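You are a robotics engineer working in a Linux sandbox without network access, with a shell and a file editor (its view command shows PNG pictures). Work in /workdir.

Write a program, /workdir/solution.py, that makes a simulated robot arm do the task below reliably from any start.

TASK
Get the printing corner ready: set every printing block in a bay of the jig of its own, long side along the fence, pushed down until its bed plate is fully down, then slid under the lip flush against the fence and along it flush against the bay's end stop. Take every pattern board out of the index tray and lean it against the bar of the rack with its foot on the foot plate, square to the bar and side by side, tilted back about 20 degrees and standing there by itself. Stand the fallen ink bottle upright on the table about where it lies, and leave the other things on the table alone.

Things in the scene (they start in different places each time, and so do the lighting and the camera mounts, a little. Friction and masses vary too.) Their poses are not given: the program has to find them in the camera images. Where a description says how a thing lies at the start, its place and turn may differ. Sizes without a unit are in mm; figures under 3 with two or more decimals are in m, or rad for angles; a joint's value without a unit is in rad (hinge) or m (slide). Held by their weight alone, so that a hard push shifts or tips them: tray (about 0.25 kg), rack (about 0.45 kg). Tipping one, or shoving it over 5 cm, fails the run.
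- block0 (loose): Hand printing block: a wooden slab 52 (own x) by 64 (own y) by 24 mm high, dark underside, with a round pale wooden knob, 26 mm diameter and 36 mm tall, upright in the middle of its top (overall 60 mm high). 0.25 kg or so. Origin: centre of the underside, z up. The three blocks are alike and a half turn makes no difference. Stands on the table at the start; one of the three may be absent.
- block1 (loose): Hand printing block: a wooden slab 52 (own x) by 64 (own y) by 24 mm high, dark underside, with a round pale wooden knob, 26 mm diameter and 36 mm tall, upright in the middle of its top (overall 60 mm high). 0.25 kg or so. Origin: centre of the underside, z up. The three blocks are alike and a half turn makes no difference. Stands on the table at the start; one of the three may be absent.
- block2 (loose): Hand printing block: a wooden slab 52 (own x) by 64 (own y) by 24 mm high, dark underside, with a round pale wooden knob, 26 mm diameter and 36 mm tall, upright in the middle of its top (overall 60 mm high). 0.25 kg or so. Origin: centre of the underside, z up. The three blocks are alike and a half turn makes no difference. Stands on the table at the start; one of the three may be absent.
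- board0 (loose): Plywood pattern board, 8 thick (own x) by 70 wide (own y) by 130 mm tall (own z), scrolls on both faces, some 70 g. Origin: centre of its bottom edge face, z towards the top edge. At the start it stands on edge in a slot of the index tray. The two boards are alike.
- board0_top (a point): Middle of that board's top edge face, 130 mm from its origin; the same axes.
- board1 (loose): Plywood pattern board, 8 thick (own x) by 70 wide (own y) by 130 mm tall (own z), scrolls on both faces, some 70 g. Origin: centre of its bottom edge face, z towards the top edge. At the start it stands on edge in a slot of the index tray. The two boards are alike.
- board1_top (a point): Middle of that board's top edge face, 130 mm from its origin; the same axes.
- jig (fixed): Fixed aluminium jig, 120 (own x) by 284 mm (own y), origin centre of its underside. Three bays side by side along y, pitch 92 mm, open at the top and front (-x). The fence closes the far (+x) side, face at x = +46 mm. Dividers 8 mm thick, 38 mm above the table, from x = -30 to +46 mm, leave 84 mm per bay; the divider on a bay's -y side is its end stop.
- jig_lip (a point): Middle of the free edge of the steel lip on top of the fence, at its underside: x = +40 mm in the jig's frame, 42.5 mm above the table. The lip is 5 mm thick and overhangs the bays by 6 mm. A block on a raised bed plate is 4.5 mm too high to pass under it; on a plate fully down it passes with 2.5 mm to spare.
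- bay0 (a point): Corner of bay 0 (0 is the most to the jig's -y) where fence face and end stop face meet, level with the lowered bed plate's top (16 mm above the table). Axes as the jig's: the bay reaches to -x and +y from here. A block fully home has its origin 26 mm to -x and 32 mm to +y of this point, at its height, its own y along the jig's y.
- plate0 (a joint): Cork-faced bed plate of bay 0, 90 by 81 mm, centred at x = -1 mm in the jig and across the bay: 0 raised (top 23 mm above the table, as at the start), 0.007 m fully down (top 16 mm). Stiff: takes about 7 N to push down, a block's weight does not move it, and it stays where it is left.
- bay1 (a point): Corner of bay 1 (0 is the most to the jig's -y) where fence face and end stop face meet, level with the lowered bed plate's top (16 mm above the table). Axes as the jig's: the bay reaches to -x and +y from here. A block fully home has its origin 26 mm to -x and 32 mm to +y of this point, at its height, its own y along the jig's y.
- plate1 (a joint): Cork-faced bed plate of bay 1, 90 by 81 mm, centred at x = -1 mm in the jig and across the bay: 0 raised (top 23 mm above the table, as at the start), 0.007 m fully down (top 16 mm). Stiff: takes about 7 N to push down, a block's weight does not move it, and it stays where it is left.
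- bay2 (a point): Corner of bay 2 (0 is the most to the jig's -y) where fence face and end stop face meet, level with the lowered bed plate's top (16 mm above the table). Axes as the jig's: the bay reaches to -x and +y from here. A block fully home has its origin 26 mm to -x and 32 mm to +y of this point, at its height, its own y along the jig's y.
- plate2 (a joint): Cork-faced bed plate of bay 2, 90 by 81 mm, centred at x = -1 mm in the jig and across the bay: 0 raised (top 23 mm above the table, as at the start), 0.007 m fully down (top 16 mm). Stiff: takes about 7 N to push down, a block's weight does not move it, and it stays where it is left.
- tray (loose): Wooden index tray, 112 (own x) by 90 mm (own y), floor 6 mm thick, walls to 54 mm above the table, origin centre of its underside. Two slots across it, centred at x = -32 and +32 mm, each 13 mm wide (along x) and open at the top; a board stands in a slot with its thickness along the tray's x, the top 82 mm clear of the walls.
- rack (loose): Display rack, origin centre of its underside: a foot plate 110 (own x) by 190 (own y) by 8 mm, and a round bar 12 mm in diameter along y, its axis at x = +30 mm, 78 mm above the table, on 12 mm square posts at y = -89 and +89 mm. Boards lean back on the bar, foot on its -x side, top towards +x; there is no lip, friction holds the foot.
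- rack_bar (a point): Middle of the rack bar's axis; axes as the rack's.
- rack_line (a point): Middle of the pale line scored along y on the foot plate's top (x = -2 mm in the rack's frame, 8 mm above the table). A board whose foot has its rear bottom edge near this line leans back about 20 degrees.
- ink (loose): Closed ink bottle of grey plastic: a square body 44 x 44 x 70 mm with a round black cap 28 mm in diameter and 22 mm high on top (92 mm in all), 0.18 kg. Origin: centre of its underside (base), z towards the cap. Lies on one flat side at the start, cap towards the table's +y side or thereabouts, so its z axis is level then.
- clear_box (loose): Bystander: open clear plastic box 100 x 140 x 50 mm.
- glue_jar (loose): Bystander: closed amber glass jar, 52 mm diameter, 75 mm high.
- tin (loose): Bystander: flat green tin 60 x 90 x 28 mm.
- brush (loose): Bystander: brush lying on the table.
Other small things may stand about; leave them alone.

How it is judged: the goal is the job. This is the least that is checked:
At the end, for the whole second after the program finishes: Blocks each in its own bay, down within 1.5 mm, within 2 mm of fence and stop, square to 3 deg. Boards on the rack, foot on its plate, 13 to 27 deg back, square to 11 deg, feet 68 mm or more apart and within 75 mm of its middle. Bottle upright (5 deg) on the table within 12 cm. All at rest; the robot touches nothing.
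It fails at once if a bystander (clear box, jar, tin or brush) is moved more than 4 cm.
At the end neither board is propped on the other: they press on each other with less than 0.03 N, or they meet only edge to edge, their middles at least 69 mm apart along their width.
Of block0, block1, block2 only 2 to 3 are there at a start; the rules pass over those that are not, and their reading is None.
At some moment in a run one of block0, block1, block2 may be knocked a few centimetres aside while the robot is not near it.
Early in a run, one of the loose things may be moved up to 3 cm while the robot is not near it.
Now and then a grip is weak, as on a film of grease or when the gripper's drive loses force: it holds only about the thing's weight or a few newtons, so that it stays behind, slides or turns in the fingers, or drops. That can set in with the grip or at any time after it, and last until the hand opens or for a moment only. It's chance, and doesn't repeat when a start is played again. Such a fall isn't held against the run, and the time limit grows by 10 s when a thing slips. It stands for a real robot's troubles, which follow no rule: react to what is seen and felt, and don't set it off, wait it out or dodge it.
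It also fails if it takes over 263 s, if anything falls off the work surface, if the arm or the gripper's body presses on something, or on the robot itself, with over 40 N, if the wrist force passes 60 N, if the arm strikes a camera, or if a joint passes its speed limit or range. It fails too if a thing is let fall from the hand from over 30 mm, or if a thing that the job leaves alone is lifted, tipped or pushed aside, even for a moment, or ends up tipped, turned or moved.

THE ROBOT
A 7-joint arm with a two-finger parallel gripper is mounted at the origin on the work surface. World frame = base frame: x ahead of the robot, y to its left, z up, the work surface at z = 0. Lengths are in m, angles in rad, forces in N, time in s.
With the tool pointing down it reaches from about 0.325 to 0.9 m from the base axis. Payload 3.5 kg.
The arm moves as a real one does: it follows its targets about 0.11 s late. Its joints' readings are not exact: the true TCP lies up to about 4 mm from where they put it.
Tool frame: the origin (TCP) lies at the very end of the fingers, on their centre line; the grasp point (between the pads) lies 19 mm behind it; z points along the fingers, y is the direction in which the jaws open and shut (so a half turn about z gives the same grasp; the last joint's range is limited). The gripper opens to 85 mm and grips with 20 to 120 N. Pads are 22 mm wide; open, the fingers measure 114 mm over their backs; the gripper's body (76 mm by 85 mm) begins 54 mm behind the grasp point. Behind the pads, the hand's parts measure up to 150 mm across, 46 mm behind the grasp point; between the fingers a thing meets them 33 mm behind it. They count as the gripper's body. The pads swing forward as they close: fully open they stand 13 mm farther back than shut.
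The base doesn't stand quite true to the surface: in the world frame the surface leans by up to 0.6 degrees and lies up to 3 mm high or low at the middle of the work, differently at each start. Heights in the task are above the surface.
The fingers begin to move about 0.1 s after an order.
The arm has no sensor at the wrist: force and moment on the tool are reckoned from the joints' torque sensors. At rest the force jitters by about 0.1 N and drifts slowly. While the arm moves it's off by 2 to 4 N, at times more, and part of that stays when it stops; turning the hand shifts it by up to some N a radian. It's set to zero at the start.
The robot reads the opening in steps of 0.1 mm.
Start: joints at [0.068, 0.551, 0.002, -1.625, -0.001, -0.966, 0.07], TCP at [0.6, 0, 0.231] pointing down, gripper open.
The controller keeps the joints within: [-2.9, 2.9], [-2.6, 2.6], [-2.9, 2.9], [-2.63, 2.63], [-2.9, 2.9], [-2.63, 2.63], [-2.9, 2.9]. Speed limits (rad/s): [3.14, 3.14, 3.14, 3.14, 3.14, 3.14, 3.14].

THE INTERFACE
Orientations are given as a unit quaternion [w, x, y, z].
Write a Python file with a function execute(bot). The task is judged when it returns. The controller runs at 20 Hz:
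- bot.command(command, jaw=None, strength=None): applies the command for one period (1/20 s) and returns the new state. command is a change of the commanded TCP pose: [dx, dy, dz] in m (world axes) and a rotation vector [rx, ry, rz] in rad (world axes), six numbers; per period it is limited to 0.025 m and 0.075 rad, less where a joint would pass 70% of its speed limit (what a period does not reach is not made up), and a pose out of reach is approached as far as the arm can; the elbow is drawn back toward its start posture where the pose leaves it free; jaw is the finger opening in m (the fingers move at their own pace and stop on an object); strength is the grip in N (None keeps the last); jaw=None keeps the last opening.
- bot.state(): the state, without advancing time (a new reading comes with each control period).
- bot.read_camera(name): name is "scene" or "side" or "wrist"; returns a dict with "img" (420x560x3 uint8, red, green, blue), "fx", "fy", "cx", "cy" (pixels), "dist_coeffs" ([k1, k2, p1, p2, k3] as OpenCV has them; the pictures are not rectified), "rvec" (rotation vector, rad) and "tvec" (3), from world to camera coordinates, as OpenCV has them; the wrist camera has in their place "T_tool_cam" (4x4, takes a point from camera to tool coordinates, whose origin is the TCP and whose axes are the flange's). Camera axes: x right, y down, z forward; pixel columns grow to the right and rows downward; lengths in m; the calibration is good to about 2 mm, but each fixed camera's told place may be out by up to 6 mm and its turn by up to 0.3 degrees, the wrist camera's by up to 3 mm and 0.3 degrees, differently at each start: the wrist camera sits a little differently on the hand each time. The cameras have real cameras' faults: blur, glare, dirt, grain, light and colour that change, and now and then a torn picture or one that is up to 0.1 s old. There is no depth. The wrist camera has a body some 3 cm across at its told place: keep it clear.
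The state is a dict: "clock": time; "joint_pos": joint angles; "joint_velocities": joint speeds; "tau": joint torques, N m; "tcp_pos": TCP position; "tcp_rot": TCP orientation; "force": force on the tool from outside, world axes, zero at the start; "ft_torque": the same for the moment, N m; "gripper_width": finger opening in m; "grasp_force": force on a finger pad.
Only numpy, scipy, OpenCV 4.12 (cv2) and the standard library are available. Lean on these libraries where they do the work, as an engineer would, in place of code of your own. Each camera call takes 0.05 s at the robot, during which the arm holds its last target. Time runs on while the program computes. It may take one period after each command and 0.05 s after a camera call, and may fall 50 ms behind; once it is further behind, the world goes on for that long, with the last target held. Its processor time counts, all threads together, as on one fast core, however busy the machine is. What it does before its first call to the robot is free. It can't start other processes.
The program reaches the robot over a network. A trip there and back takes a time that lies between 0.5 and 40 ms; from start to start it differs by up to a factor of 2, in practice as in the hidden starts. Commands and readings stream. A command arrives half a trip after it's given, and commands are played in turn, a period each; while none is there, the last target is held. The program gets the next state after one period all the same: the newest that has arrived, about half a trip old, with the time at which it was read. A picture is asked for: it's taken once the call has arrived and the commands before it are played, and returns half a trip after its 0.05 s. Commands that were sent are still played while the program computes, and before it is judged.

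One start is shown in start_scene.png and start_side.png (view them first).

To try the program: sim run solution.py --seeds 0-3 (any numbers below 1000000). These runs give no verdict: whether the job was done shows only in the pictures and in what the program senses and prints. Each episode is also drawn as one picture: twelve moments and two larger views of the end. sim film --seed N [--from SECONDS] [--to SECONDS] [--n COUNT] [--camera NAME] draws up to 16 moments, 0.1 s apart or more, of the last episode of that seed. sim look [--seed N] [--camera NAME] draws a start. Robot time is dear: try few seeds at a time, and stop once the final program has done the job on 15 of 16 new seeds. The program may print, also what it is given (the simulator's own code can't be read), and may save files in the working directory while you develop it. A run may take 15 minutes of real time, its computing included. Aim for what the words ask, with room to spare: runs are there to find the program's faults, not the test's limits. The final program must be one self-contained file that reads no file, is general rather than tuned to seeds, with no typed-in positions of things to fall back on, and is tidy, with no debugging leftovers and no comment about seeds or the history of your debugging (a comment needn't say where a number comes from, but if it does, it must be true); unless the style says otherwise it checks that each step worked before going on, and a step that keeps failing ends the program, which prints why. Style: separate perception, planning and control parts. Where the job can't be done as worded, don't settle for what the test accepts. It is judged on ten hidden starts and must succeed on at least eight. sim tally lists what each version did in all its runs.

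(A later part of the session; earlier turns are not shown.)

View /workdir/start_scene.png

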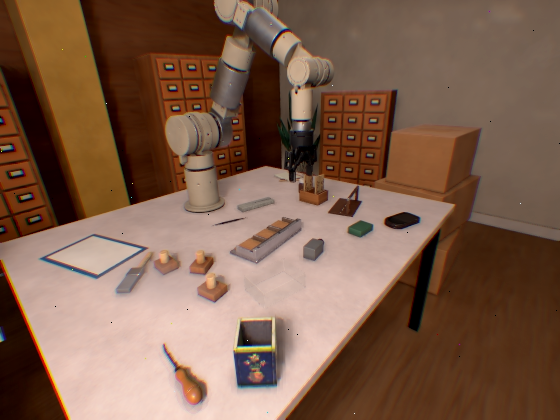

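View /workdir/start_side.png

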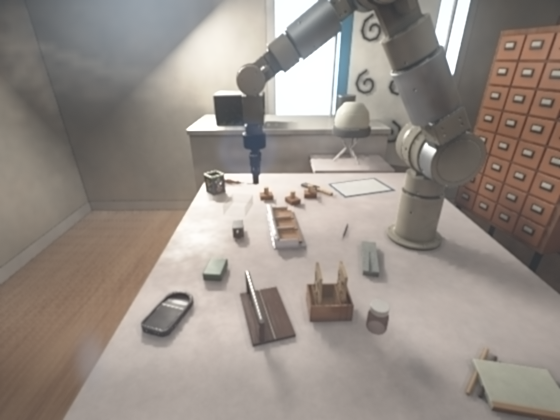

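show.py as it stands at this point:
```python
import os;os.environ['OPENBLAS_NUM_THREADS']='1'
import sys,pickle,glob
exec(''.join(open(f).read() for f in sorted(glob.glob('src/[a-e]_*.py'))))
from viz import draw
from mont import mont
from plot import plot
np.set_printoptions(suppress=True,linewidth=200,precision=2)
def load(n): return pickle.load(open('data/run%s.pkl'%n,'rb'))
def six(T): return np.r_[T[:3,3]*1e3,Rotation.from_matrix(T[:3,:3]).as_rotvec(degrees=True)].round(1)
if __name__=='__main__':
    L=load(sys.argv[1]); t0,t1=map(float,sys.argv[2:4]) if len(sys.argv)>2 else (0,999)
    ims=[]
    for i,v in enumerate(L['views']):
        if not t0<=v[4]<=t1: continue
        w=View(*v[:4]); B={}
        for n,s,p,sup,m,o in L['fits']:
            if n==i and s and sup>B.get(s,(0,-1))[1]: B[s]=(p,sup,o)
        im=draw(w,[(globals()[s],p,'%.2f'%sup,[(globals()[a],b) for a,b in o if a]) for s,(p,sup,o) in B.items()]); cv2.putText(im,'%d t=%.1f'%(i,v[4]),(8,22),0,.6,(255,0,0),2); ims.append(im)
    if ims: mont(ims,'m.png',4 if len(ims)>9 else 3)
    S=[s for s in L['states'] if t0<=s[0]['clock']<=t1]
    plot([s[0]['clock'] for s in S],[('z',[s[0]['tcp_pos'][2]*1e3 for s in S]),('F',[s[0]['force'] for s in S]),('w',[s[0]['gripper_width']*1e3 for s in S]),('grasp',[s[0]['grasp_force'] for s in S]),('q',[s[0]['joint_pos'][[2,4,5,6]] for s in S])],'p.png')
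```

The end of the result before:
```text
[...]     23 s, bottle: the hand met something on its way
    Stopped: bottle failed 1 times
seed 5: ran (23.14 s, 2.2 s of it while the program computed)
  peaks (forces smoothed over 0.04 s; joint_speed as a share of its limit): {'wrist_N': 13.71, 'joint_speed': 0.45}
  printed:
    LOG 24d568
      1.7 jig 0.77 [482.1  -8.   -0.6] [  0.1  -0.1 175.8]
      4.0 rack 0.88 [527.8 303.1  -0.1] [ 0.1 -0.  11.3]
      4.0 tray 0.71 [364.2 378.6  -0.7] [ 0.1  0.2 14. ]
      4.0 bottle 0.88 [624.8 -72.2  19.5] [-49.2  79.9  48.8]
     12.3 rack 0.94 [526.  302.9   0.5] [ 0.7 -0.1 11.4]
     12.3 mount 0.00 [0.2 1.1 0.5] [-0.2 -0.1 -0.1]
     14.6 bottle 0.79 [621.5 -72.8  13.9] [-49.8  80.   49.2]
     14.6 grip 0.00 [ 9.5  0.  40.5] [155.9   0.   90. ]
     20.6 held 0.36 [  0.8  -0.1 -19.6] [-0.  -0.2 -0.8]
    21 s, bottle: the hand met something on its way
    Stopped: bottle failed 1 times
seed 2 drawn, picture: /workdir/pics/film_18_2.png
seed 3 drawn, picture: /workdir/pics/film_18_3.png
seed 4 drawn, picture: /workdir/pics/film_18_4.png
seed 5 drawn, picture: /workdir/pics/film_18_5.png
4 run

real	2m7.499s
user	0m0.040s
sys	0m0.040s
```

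```bash
cd /workdir; cat > dump.py <<'E'
from show import *
L=load(sys.argv[1]);t0,t1=map(float,sys.argv[2:4]);k=int(sys.argv[4]) if len(sys.argv)>4 else 1
for s,c,j,h in [s for s in L['states'] if t0<=s[0]['clock']<=t1][::k]: print('%.2f'%s['clock'],(s['tcp_pos']*1e3).round(1),s['force'].round(1),'w %.1f g %.1f'%(s['gripper_width']*1e3,s['grasp_force']))
E
python3 dump.py 2 92.2 93.6 2; echo; python3 dump.py 3 49.8 57.5 5; echo; python3 dump.py 4 18.6 23.6 4; echo; python3 dump.py 5 16.8 21.6 4
python3 show.py 4 14 30; cp m.png m4.png;python3 show.py 5 14 30; cp m.png m5.png; python3 show.py 3 14 30; cp m.png m3.png; python3 show.py 2 14 28; python3 -c "
import cv2,numpy as np; cv2.imwrite('m.png',np.vstack([cv2.imread(f) for f in ('m.png','m3.png','m4.png','m5.png')]))"
```

View /workdir/m.png

```text
92.22 [ 480.1 -360.    32.1] [-1.1 -0.4 -0.2] w 50.0 g 0.0
92.32 [ 480. -360.   28.] [-0.3 -1.1  0.3] w 50.0 g 0.0
92.42 [ 480.1 -360.    26.3] [-0.9 -0.6  0.7] w 50.0 g 0.0
92.52 [ 480.2 -360.2   25.8] [-2.   0.1  0.7] w 50.0 g 0.0
92.62 [ 480.1 -360.    25.7] [-1.2 -0.1  0.8] w 37.9 g 0.0
92.72 [ 480.4 -360.2   26.3] [-3.9  1.6  0.7] w 24.3 g 68.8
92.82 [ 480.6 -360.3   26.2] [-0.8 -0.   0.5] w 24.3 g 68.9
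92.92 [ 480.5 -360.3   26.2] [-0.8 -0.1  1.1] w 24.3 g 68.9
93.02 [ 480.1 -359.9   26.5] [-0.5  0.1 -1.6] w 25.7 g 8.7
93.12 [ 479.6 -359.5   31.4] [-1.7 -1.4 -2.5] w 25.7 g 6.4
93.22 [ 478.9 -359.    44.1] [-2.3 -0.1 -2. ] w 25.7 g 3.9
93.32 [ 479.7 -359.6   64. ] [-2.3 -0.3 -0.3] w 20.5 g 0.0
93.42 [ 481.1 -360.8   83.4] [-2.1 -0.8  0.4] w 4.4 g 0.0
93.52 [ 481.9 -361.9   92.3] [-2.7 -1.1  0.5] w 4.8 g 0.0

49.82 [376.6 251.9 120.6] [-1.2 -1.3 -1. ] w 32.0 g 0.0
50.07 [376.5 251.7 105. ] [-1.7 -1.2 -0.7] w 32.0 g 0.0
50.32 [376.8 252.  100.8] [-1.8 -0.5 -1.7] w 32.0 g 0.0
50.57 [376.9 252.2 100.9] [-1.9  0.2  7.5] w 7.3 g 50.5
50.82 [376.5 251.7 100.8] [-1.1  0.6 -2.4] w 7.9 g 11.5
51.07 [375.8 251.3 115.9] [ 0.  -0.1 -1.2] w 7.9 g 10.3
51.32 [377.1 252.4 147.6] [-0.7  0.1 -2.3] w 7.9 g 10.3
51.57 [376.4 251.8 155.5] [-1.6  0.6 -3.7] w 7.9 g 10.3
51.82 [377.3 252.1 171.8] [-0.4  0.6 -1.4] w 7.9 g 10.3
52.07 [381.6 252.7 174.5] [-1.7 -0.7 -2.4] w 7.9 g 10.3
52.32 [424.8 262.8 173.8] [-2.  -0.7 -2.2] w 7.9 g 10.3
52.57 [483.7 275.2 172.3] [-2.5 -1.2 -3.2] w 7.9 g 10.3
52.82 [542.2 288.1 171.2] [-2.2 -1.  -1.3] w 7.9 g 10.3
53.07 [583.5 296.8 167.3] [-0.4 -0.  -2.9] w 7.9 g 10.3
53.32 [587.6 298.5 171.3] [-2.2  0.1 -1. ] w 7.9 g 10.3
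53.57 [588.2 300.3 152.8] [-0.5 -0.2 -1.6] w 7.9 g 10.3
53.82 [587.3 299.1 131.1] [-2.1 -1.6 -2.3] w 7.9 g 10.3
54.12 [588.2 299.3 131.9] [-1.8 -1.  -1.3] w 7.9 g 10.3
54.38 [588.3 299.3 131.9] [-1.9 -1.2 -1. ] w 7.9 g 10.3
54.62 [592.4 299.8 125.8] [-1.9 -0.8  0.1] w 7.9 g 10.3
54.88 [598.9 300.4 115. ] [-2.5 -0.8 -2.3] w 7.9 g 10.3
55.12 [603.5 300.8 108. ] [-1.4 -0.5 -2.1] w 7.9 g 10.3
55.38 [604.2 301.  107.8] [-1.5 -0.9 -1.7] w 7.9 g 10.3
55.62 [604.4 301.1 107.7] [-2.3 -0.6 -1.5] w 7.9 g 10.3
55.88 [603.8 301.1 105.7] [-1.9 -0.2 -1.6] w 7.9 g 10.3
56.12 [603.2 300.6 103.7] [-1.7 -1.5 -1.5] w 7.9 g 10.3
56.38 [602.7 300.9 102.1] [-0.6 -1.3 -1.8] w 7.9 g 10.6
56.62 [601.8 300.7  99.9] [ 0.1 -0.6 -0.6] w 7.9 g 11.4
56.88 [601.2 300.6  98. ] [-0.2 -1.6 -0.3] w 7.9 g 12.0
57.12 [600.5 300.6  96. ] [-0.1 -1.4 -0.2] w 7.9 g 10.4
57.38 [599.9 300.6  94.1] [-0.2 -0.3 -0.3] w 7.9 g 10.4

18.62 [678.6  22.8  41.1] [ 2.8  4.5 -1.6] w 66.0 g 0.0
18.82 [678.   22.7  30.5] [ 2.4  5.9 -1.9] w 66.0 g 0.0
19.02 [678.1  22.7  18.9] [ 3.1  4.4 -1.5] w 66.0 g 0.0
19.23 [677.7  22.4   9.5] [ 3.   5.5 -1.8] w 66.0 g 0.0
19.43 [677.7  22.4   7.5] [ 3.1  4.9 -1.7] w 66.0 g 0.0
19.62 [678.5  22.6   8.4] [ 3.4  5.8 -0.9] w 43.4 g 64.2
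19.82 [678.4  22.6   8.3] [3.5 6.4 0.8] w 43.4 g 64.2
20.02 [677.1  22.9   9. ] [ 3.7  5.2 -5.6] w 43.4 g 64.2
20.23 [678.1  22.7  23.5] [ 3.7  5.4 -3.2] w 43.4 g 64.2
20.43 [678.6  23.   33.2] [ 4.3  5.7 -3.8] w 43.4 g 64.2
20.62 [677.   22.9  31.5] [ 3.1  5.2 -3.5] w 43.4 g 64.2
20.82 [677.3  24.5  29.9] [ 3.2  4.9 -2.1] w 43.4 g 64.0
21.02 [679.1  25.1  35.7] [ 2.2  5.6 -3.4] w 43.4 g 64.0
21.23 [679.8  26.5  38.9] [ 3.3  4.2 -2.2] w 43.4 g 64.0
21.43 [680.2  28.   40.8] [ 3.1  5.7 -2. ] w 43.4 g 64.0
21.62 [680.9  29.4  42.5] [ 3.4  5.5 -0.9] w 43.4 g 64.0
21.82 [681.8  30.3  43.8] [ 2.9  4.6 -0.9] w 43.4 g 64.0
22.02 [682.3  28.   43.8] [ 3.   5.5 -0.2] w 43.4 g 64.0
22.23 [682.3  26.2  41.4] [ 2.7  3.7 -0.5] w 43.4 g 64.0
22.43 [683.2  35.5  44.4] [ 2.2  3.7 -0.8] w 43.4 g 64.0
22.68 [683.9  36.8  44.6] [ 2.1  3.2 -1.1] w 43.4 g 64.0
22.88 [683.9  36.5  41.8] [ 3.5  2.5 -0.1] w 43.4 g 64.0
23.08 [683.4  37.   36.8] [0.8 2.  8.8] w 43.4 g 65.1
23.28 [683.9  37.3  36.8] [-0.1  0.6 15.5] w 43.4 g 65.7
23.48 [683.2  36.8  35.6] [2.2 3.  2.3] w 46.4 g 0.0

16.82 [640.  -37.3  29.7] [-2.  -1.5  1.9] w 66.0 g 0.0
17.02 [639.3 -37.2  17.1] [-0.5 -1.3  0.3] w 66.0 g 0.0
17.23 [639.  -37.    6.9] [ 1.   1.1 -1. ] w 66.0 g 0.0
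17.43 [639.4 -37.1   3.8] [-0.   0.6 -0.3] w 66.0 g 0.0
17.62 [639.6 -37.2   4.1] [0.9 2.9 1.9] w 46.6 g 2.3
17.82 [640.1 -37.4   4.4] [0.5 0.6 1.7] w 43.4 g 64.3
18.02 [639.6 -37.2   4.1] [ 1.2 -0.  -2.3] w 43.9 g 6.1
18.23 [639.4 -37.1  14.8] [-0.8 -1.3 -0.2] w 43.9 g 4.9
18.43 [640.5 -37.1  28.2] [ 0.3  0.  -0.7] w 43.9 g 5.6
18.62 [639.6 -37.1  28.9] [ 0.7 -0.   0.4] w 43.9 g 6.0
18.82 [639.2 -34.   26.8] [ 0.7 -1.1 -0.5] w 43.9 g 6.2
19.02 [641.3 -30.6  31. ] [-1.  -1.9 -0.7] w 43.9 g 5.0
19.23 [643.9 -27.1  35.7] [-1.  -1.4 -0.3] w 43.8 g 5.8
19.43 [647.1 -24.5  40. ] [-1.8 -6.  11.5] w 41.9 g 63.1
19.62 [650.3 -19.7  42.5] [-2.1 -5.5 10.7] w 41.9 g 63.4
19.82 [653.2 -15.5  44.1] [-2.2 -5.3  9.9] w 41.9 g 62.2
20.02 [655.1 -11.8  44. ] [-1.6 -4.8 10.1] w 41.8 g 60.1
20.23 [656.   -9.2  43. ] [ 0.  -7.1  8.5] w 41.8 g 61.3
20.43 [656.   -6.3  44.7] [-2.8 -7.2  2.7] w 41.8 g 60.2
20.68 [656.5  -4.4  45.8] [-2.3 -6.9  1.5] w 41.8 g 60.1
20.88 [656.8  -2.8  45.3] [-2.4 -7.4  4.1] w 41.8 g 60.5
21.08 [657.7  -0.8  42.9] [ 1.2 -4.5 11.2] w 41.8 g 61.7
21.28 [657.2  -1.8  44.2] [-0.2 -5.1  5.4] w 42.8 g 32.8
21.48 [656.8  -2.8  43. ] [-0.6 -4.6 -1.3] w 46.6 g 0.0
```

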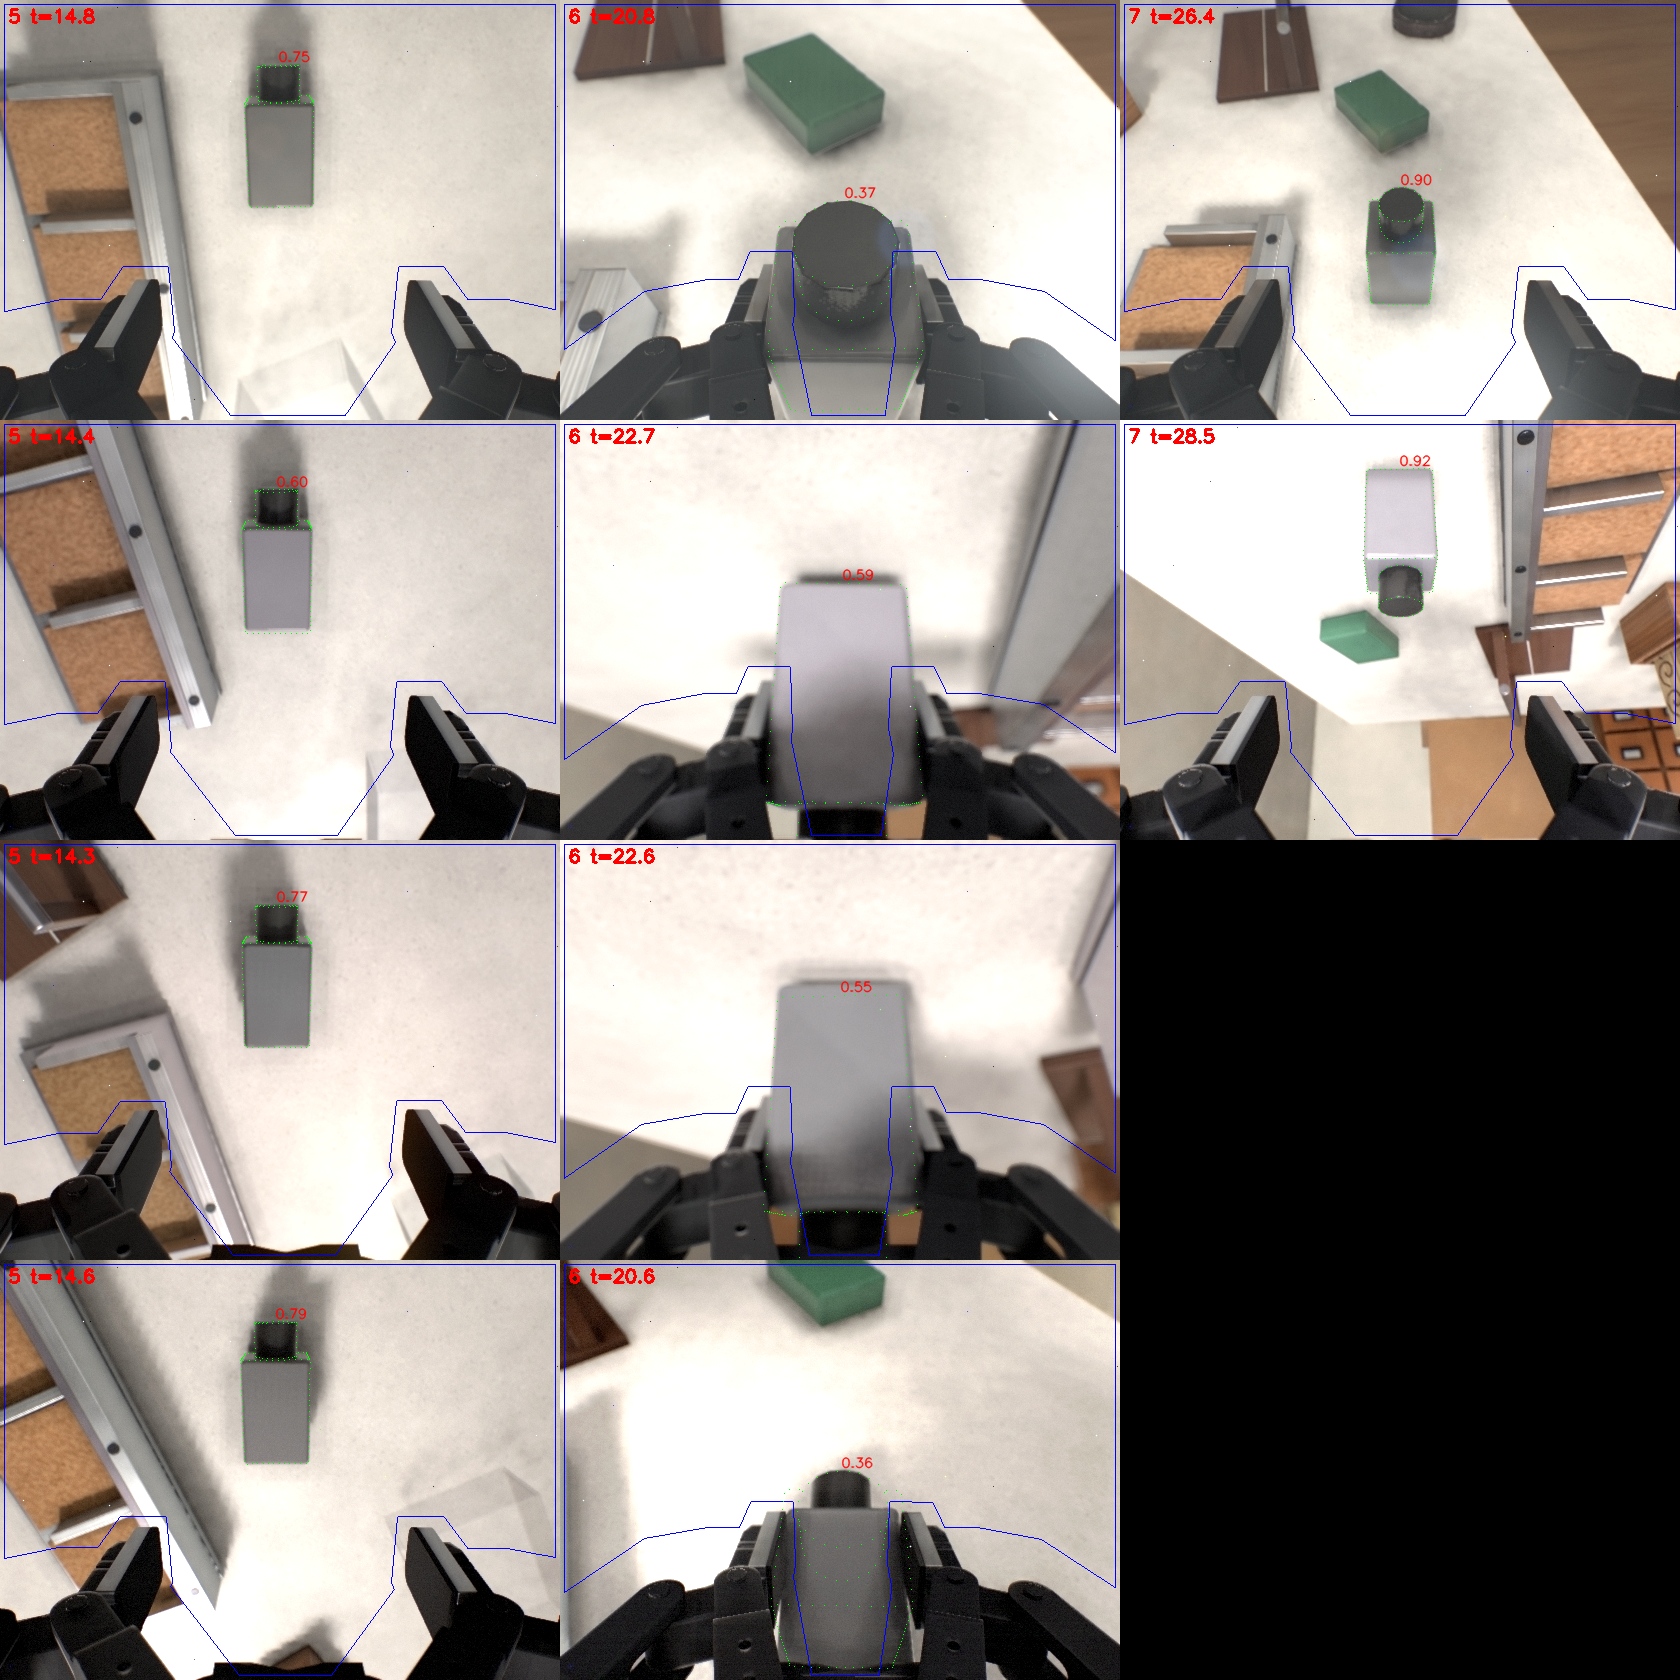

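```bash
cd /workdir; cat > t4.py <<'E'
from show import *
ims=[]
L=load(5);v=View(*L['views'][0][:4])
F=[(JIG,p,'%.2f'%s) for n,sh,p,s,m,o in L['fits'] if n==0 and sh=='JIG'][:4]
for f in F: print(six(f[1]),f[2])
ims+=[draw(v,[F[0]],3)[600:1200,200:1100],draw(v,[F[2]],3)[600:1200,200:1100]]
for seed in (2,3):
  L=load(seed)
  for k in (9,10):
    v=View(*L['views'][k][:4])
    F=[(BOARD,p,'%.2f'%s) for n,sh,p,s,m,o in L['fits'] if n==k and sh=='BOARD']
    for f in F: print(seed,k,six(f[1]),f[2])
    ims.append(draw(v,[max(F[-3:],key=lambda f:f[2])],3)[(150 if k==9 else 350):,400:1300][:600])
mont(ims,'m.png',2)
for seed in range(1,6):
    print(seed,[round(s['clock'],1) for s,c,j,h in load(seed)['states'] if h and s['grasp_force']<40][:8])
E
python3 t4.py
```

View /workdir/m.png

```text
[482.1  -8.   -0.6   0.1  -0.1 175.8] 0.77
[481.5  -7.9   0.4  -0.    0.  173.9] 0.59
[486.   -8.5   1.    0.    0.1  -3.3] 0.74
[486.4  -8.2   0.6  -0.    0.1  -6.3] 0.72
2 9 [383.3 215.2   7.4   0.2   1.2 -25.7] 0.84
2 9 [381.1 205.1   7.6   0.6   3.7 -25.6] 0.81
2 9 [386.2 215.1   7.3   0.3  -0.1 -25.7] 0.88
2 9 [443.7 191.    7.2  -0.9   1.1 -25.9] 0.83
2 9 [445.8 186.7   6.9  -0.   -0.8 -25.6] 0.85
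2 9 [442.2 191.7   7.2  -0.8   1.9 -25.9] 0.87
2 10 [588.1 362.8  41.7   1.5  18.    2.3] 0.97
2 10 [588.1 362.8  41.7   1.5  18.    2.3] 0.97
3 9 [375.2 251.7   4.5  -0.2   0.9 -15.3] 0.89
3 9 [377.5 252.    4.6   0.   -0.1 -15. ] 0.83
3 9 [377.6 255.7   4.7   0.3   4.4 -15. ] 0.81
3 9 [437.2 243.3   5.   -0.8   2.  -15.3] 0.79
3 9 [444.2 241.4   4.8  -1.2  -1.2 -15.1] 0.81
3 9 [441.8 241.8   4.8  -1.2  -0.1 -15.2] 0.78
3 10 [549.3 379.9  40.2   1.9  18.4   5.5] 0.99
3 10 [549.7 379.5  41.   -0.9  17.9   5.7] 0.96
1 []
2 [48.5, 48.5, 48.6, 93.0, 93.0, 93.1, 93.1, 93.2]
3 [50.8, 50.8, 50.9, 50.9, 51.0, 51.0, 51.1, 51.1]
4 []
5 [17.9, 18.0, 18.0, 18.1, 18.1, 18.2, 18.2, 18.3]
```

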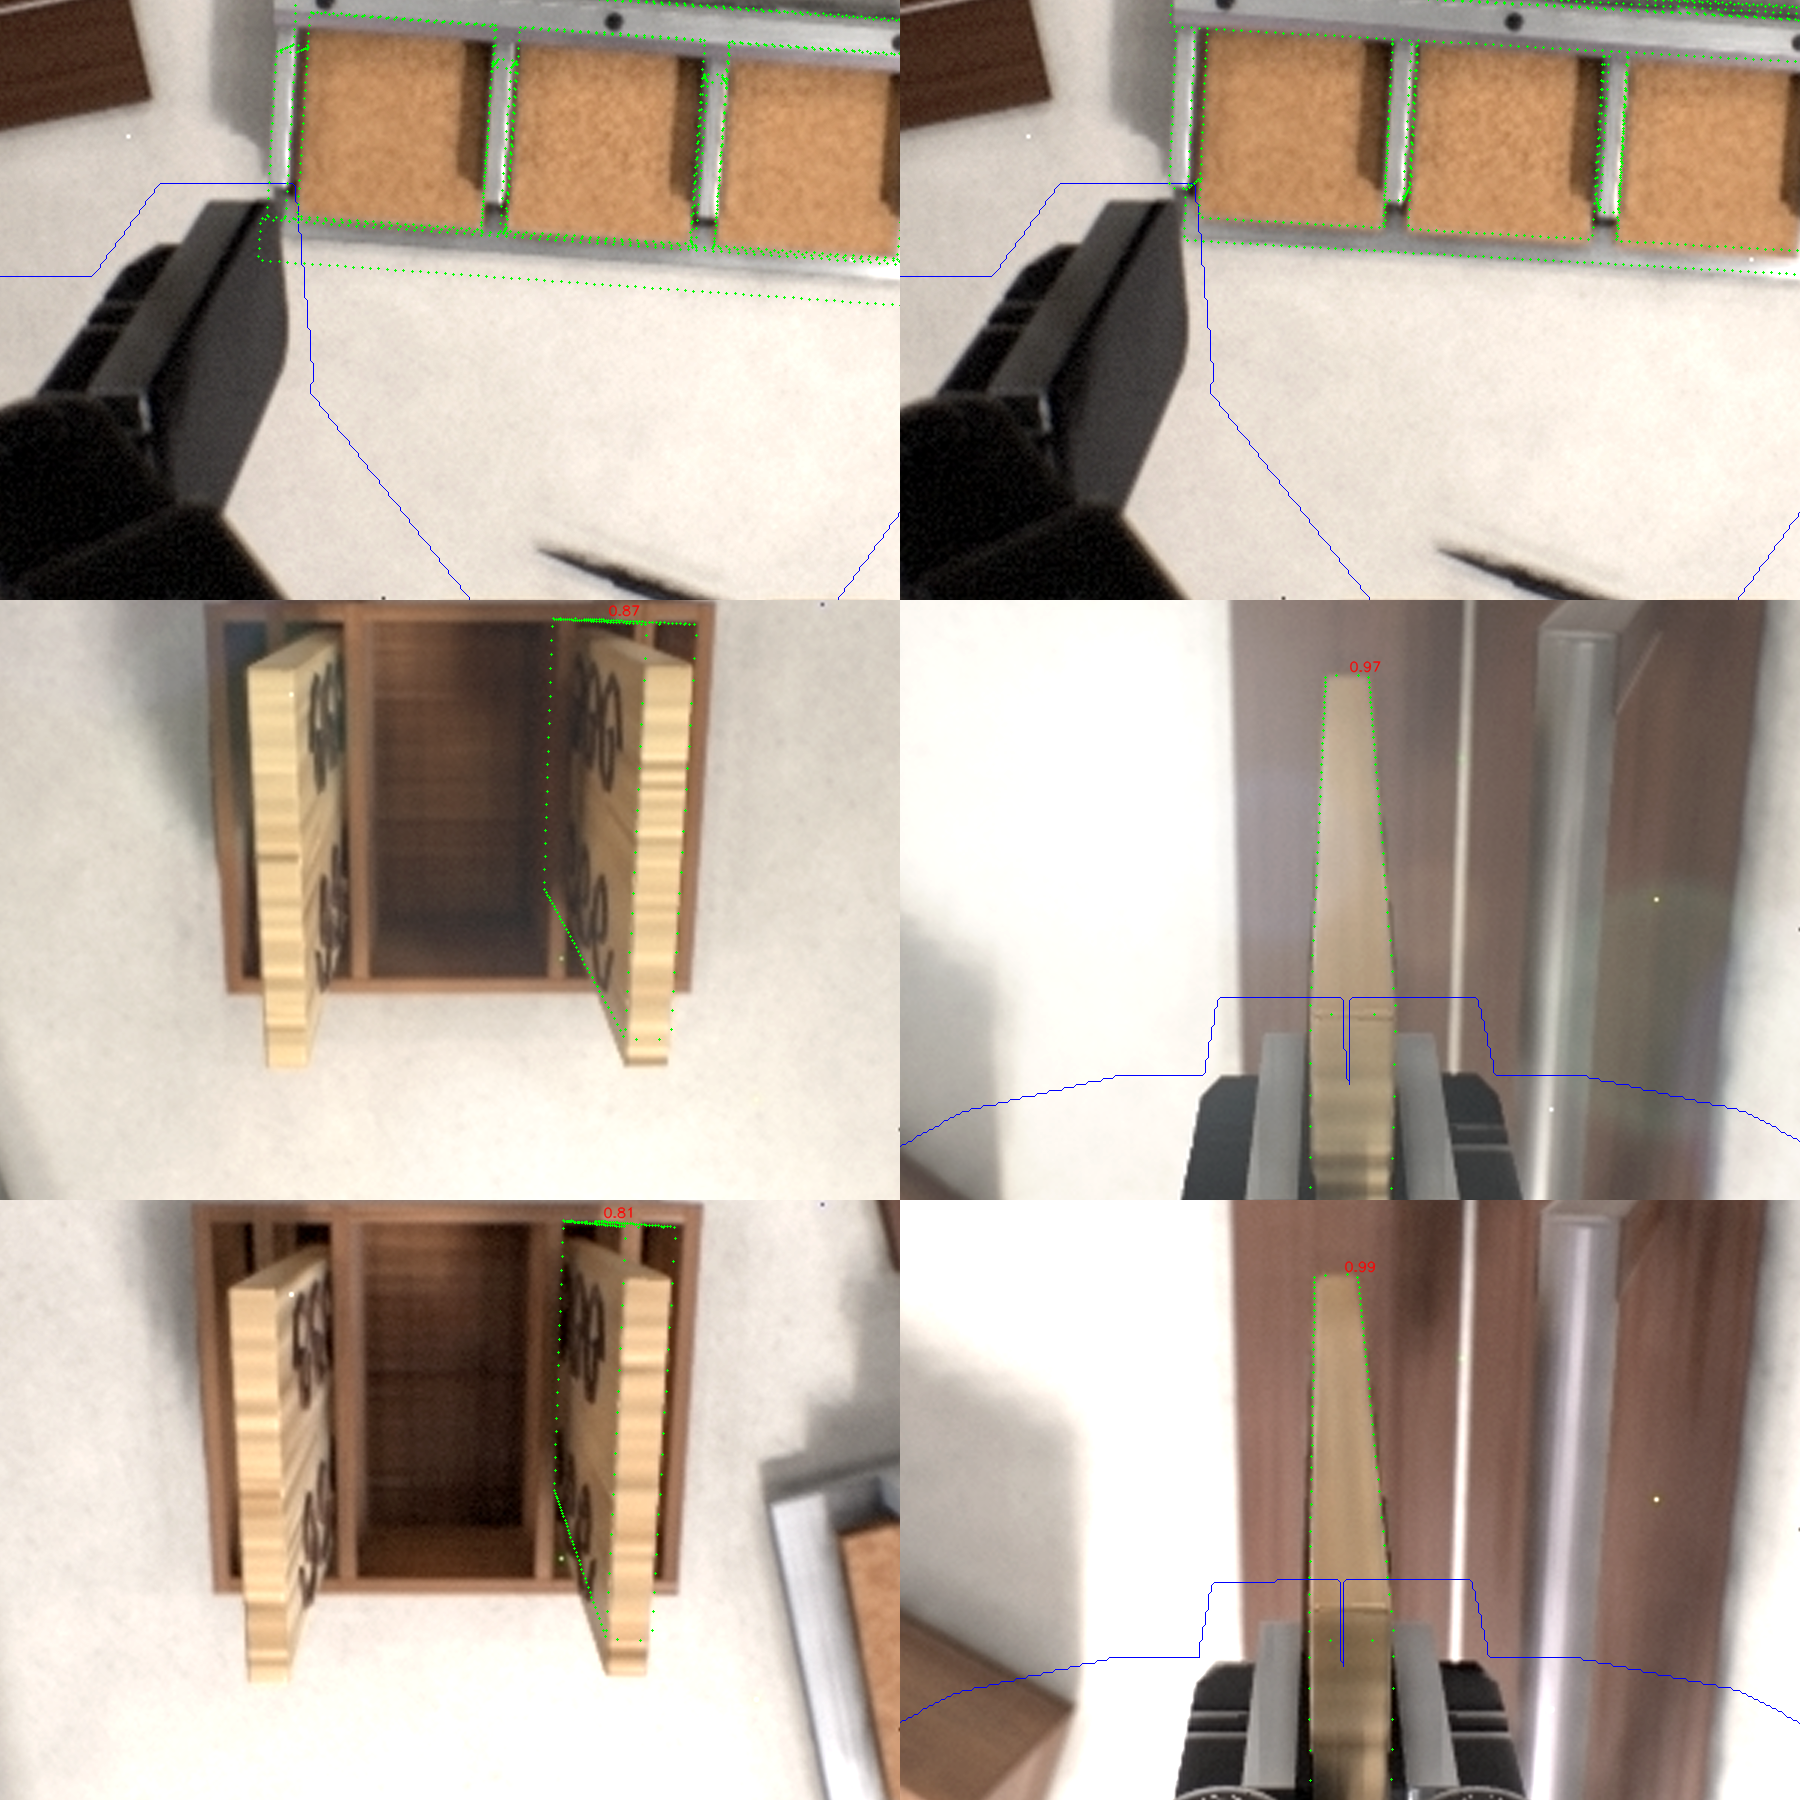

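```bash
cd /workdir; cat > t5.py <<'E'
from show import *
def mk(c):
    s=c['state'];T=shift(*s['tcp_pos']);T[:3,:3]=Rotation.from_quat(s['tcp_rot'],scalar_first=True).as_matrix()
    return View(c,T,c['T_tool_cam'],s['gripper_width'])
if __name__=='__main__':
  vs=[View(*load(s)['views'][k][:4]) for s,k in ((1,9),(2,9),(3,9),(1,14),(2,10),(3,11),(2,14))]
  Vs=[pickle.load(open(f,'rb'))[1] for f in sorted(glob.glob('data/t*.pkl'))]
  vs+=[mk(Vs[i][5]) for i in (4,5,7,8)]+[mk(pickle.load(open('data/s00.pkl','rb'))[1][7])]
  ims=[]
  for v in vs:
    c=cv2.GaussianBlur(v.colour,(0,0),1.0)
    ply=np.clip((c[...,2]-.015)/.04,0,1)*np.clip((c[...,1]-.08)/.1,0,1)*np.clip((c[...,0]+1.3)/.3,0,1)
    ims+=[v.image,np.dstack([(ply*255).astype(np.uint8)]*3)]
  mont(ims,'m.png',4)
E
python3 t5.py
```

View /workdir/m.png

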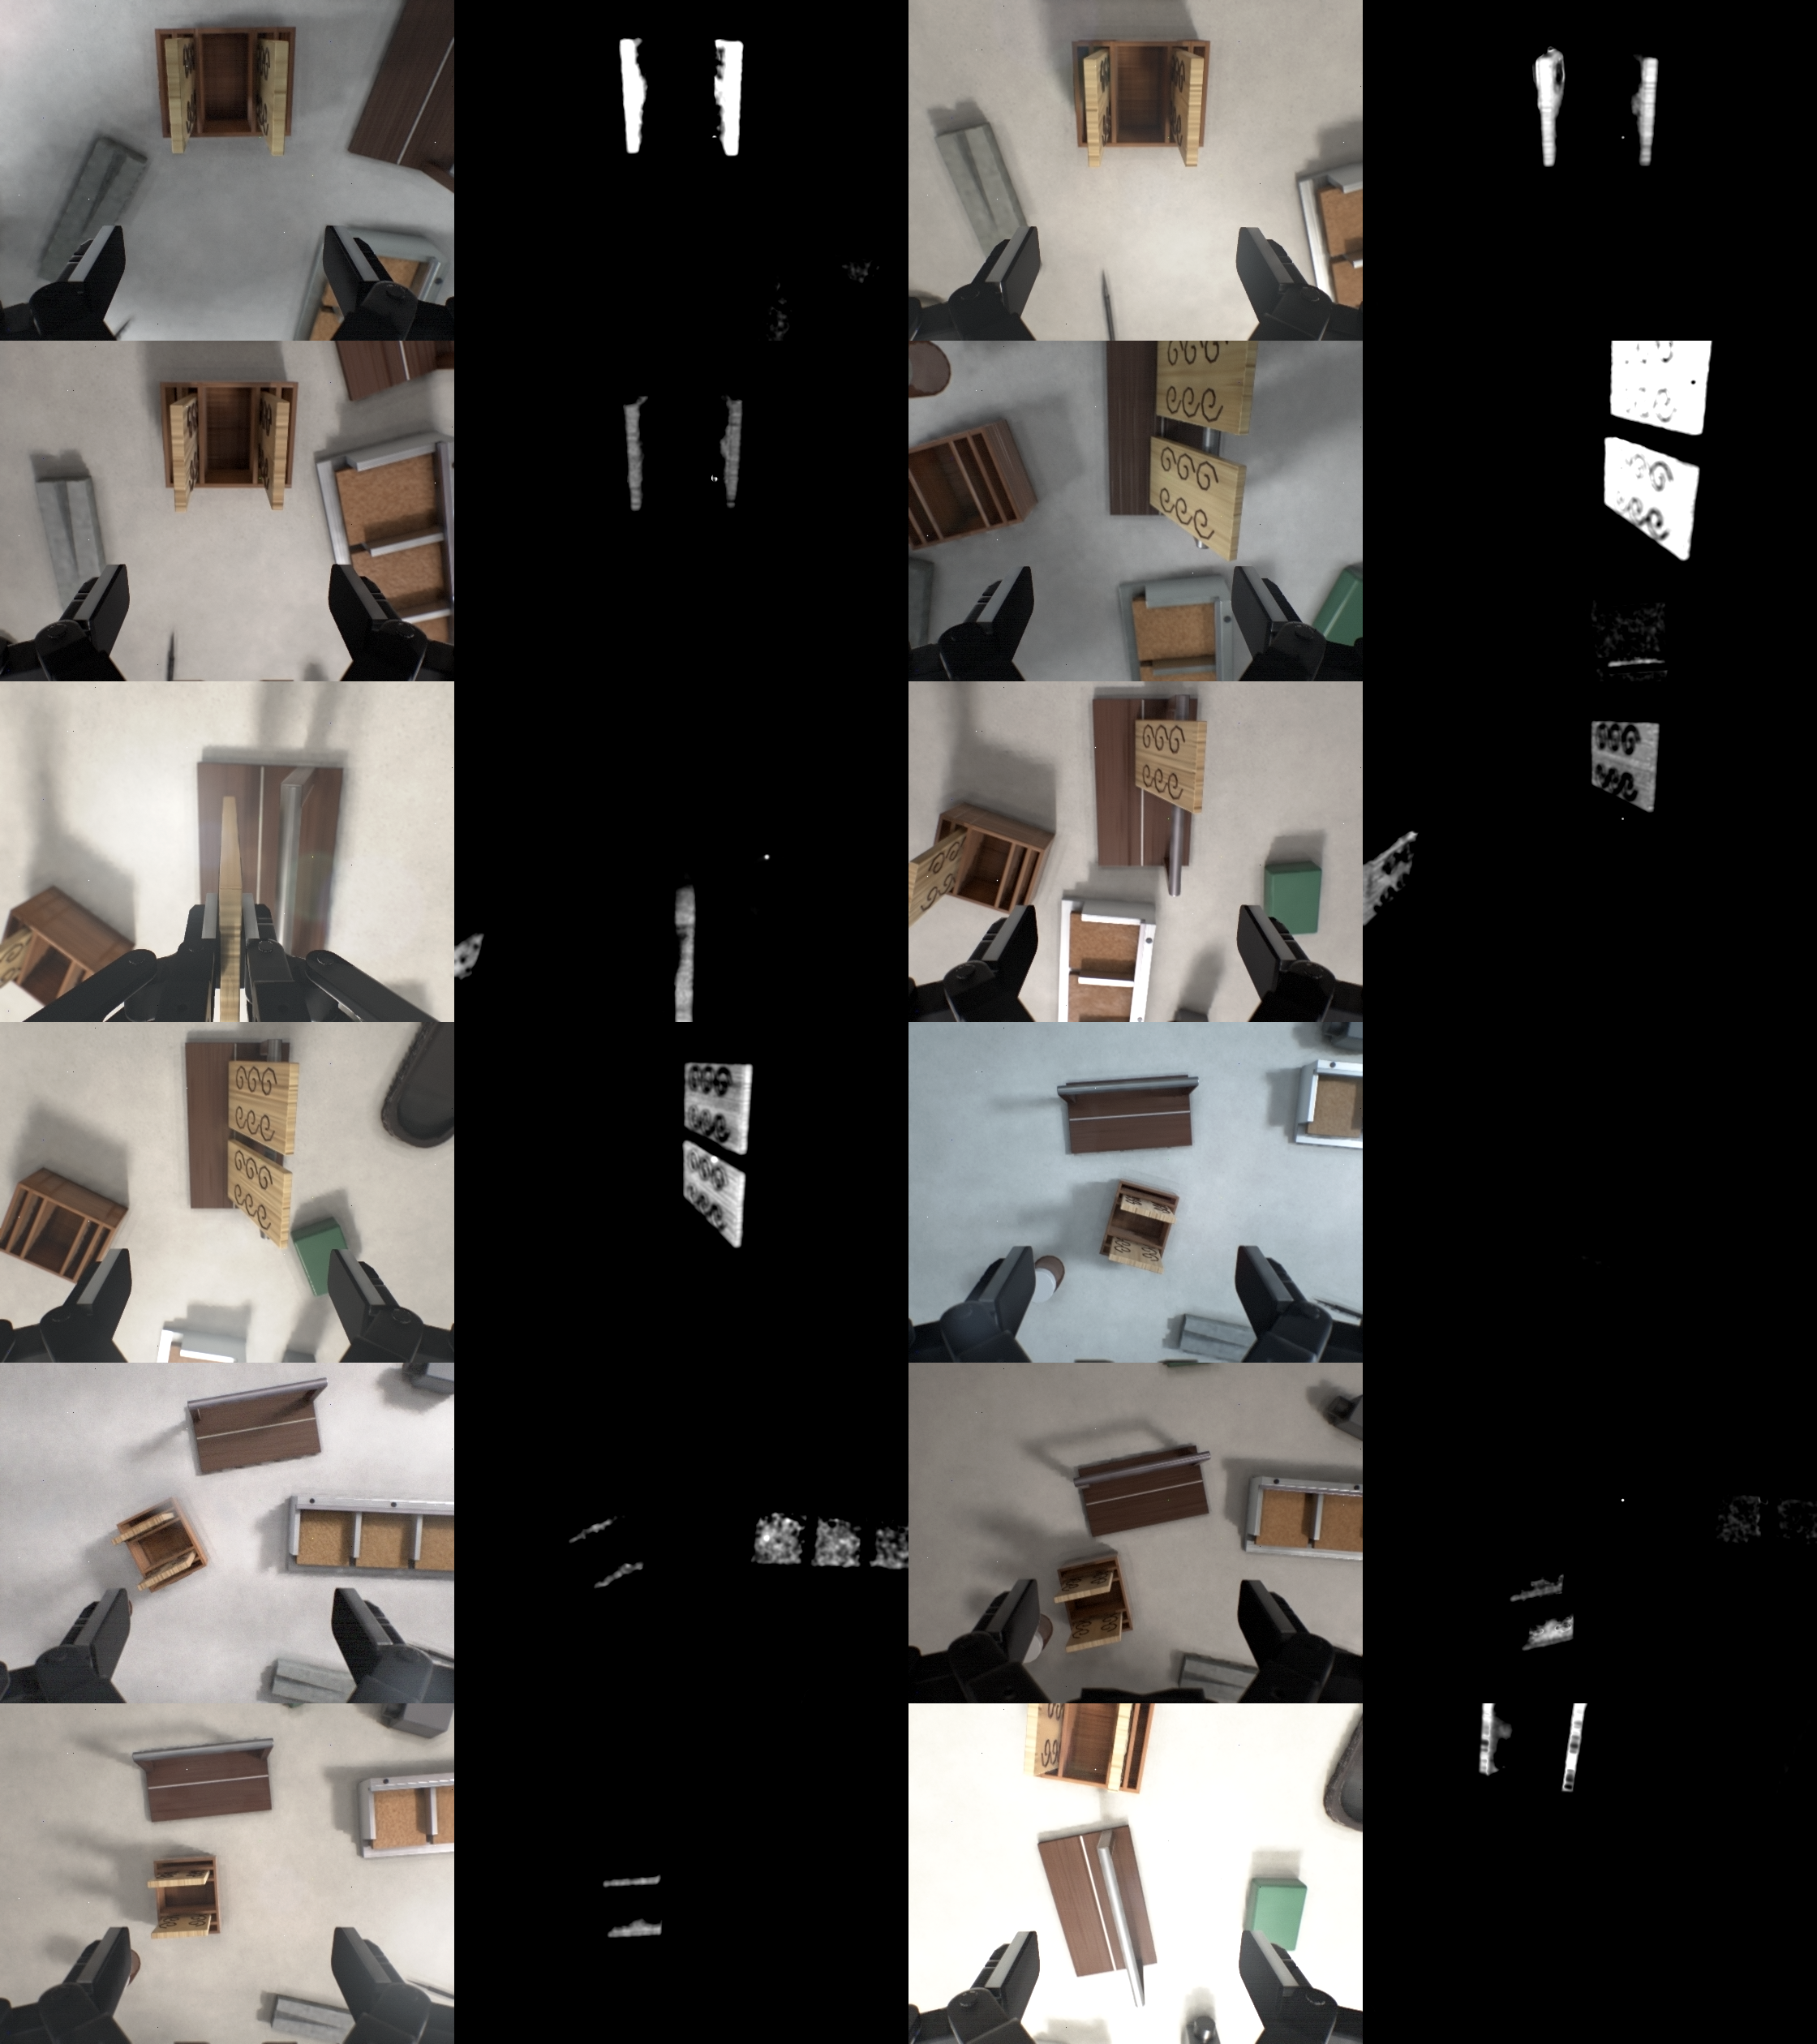

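```bash
cd /workdir; cat > t6.py <<'E'
from t5 import *
Vs=[pickle.load(open(f,'rb'))[1] for f in sorted(glob.glob('data/t*.pkl'))]
for V in Vs+[[0]*5+[pickle.load(open('data/s00.pkl','rb'))[1][6]]]:
    v=mk(V[5]); r=detect(v,RACK_PRINT,2)[0].pose; t=detect(v,TRAY_PRINT,2,[(RACK,r)])[0].pose
    c=lambda T,P:np.median(v.colour[v.index(v.project(apply(T,np.array(P)*MM)))],0).round(3)
    np.set_printoptions(precision=3)
    print(c(t,[(x,y,136) for x in SLOT_X for y in range(-30,30,3)]),c(t,[(x,y,54) for x in (-54,54) for y in range(-40,40,3)]+[(x,y,54) for y in (-43,43) for x in range(-50,50,3)]),c(r,[(-30,y,8) for y in range(-60,60,3)]))
S=[s[0] for k in (1,2,3) for s in load(k)['states'][::10]]
for sg in product((1,-1),repeat=3):
    A=[];b=[]
    for s in S:
        q=s['joint_pos'];R=np.eye(3);row=[]
        for i in range(7):
            R=R@(turn(z=q[i]) if i%2==0 else turn(y=sg[i//2]*q[i]))[:3,:3]
            if i in(0,1,3,5): row.append(R.copy())
        A.append(np.hstack(row));b.append(s['tcp_pos'])
    x,res,*_=np.linalg.lstsq(np.vstack(A),np.hstack(b),rcond=1e-6);print(sg,np.std(np.vstack(A)@x-np.hstack(b)).round(4),x)
E
python3 t6.py
```

```text
[-0.284  0.29   0.029] [-0.641  0.326 -0.04 ] [-0.899  0.342 -0.095]
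[-0.15   0.317  0.082] [-0.587  0.37  -0.013] [-0.831  0.304 -0.041]
[-0.044  0.286  0.046] [-0.566  0.251 -0.036] [-0.81   0.256 -0.049]
[-0.117  0.329  0.031] [-0.515  0.317 -0.03 ] [-0.809  0.332 -0.079]
[-0.155  0.339  0.012] [-0.673  0.339 -0.042] [-0.953  0.393 -0.08 ]
[-0.308  0.369  0.029] [-0.563  0.398 -0.024] [-0.76   0.274 -0.045]
[-0.228  0.283  0.05 ] [-0.733  0.352 -0.042] [-1.004  0.261 -0.052]
[-0.132  0.298  0.029] [-0.769  0.442 -0.028] [-1.04   0.401 -0.072]
[-0.065  0.285  0.037] [-0.595  0.286 -0.038] [-0.841  0.219 -0.081]
[-0.052  0.276  0.029] [-0.568  0.36  -0.041] [-0.877  0.27  -0.071]
[-0.059  0.135  0.056] [-0.444  0.43  -0.018] [-0.722  0.366 -0.054]
(1, 1, 1) 0.0477 [ 0.471  0.048  0.027 -0.418  0.048 -0.143  0.071 -0.253  0.096 -0.278  0.129 -0.535]
(1, 1, -1) 0.0662 [ 0.439  0.009 -0.168 -0.49   0.009  0.504 -0.32  -0.167 -0.848 -0.271  0.124  0.427]
(1, -1, 1) 0.0333 [-0.137  0.024  0.25   0.038  0.024  0.238 -0.31  -0.01   0.783 -0.077 -0.076 -0.238]
(1, -1, -1) 0.0 [-0.     0.059  0.344  0.     0.059  0.527 -0.    -0.094  0.392  0.    -0.064  0.338]
(-1, 1, 1) 0.0401 [ 0.828  0.039 -0.024 -0.513  0.039 -0.206  0.281 -0.021 -0.061 -0.183 -0.099 -0.412]
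(-1, 1, -1) 0.0569 [ 0.723  0.011  0.022 -0.425  0.011  0.083 -0.02   0.048 -0.713 -0.18  -0.108  0.312]
(-1, -1, 1) 0.055 [ 1.162  0.014  0.467 -1.033  0.014  0.264  0.001 -0.182  0.617 -0.085  0.12  -0.251]
(-1, -1, -1) 0.0459 [ 1.208  0.044  0.299 -0.966  0.044  0.807  0.319 -0.246  0.162 -0.08   0.122  0.329]
```

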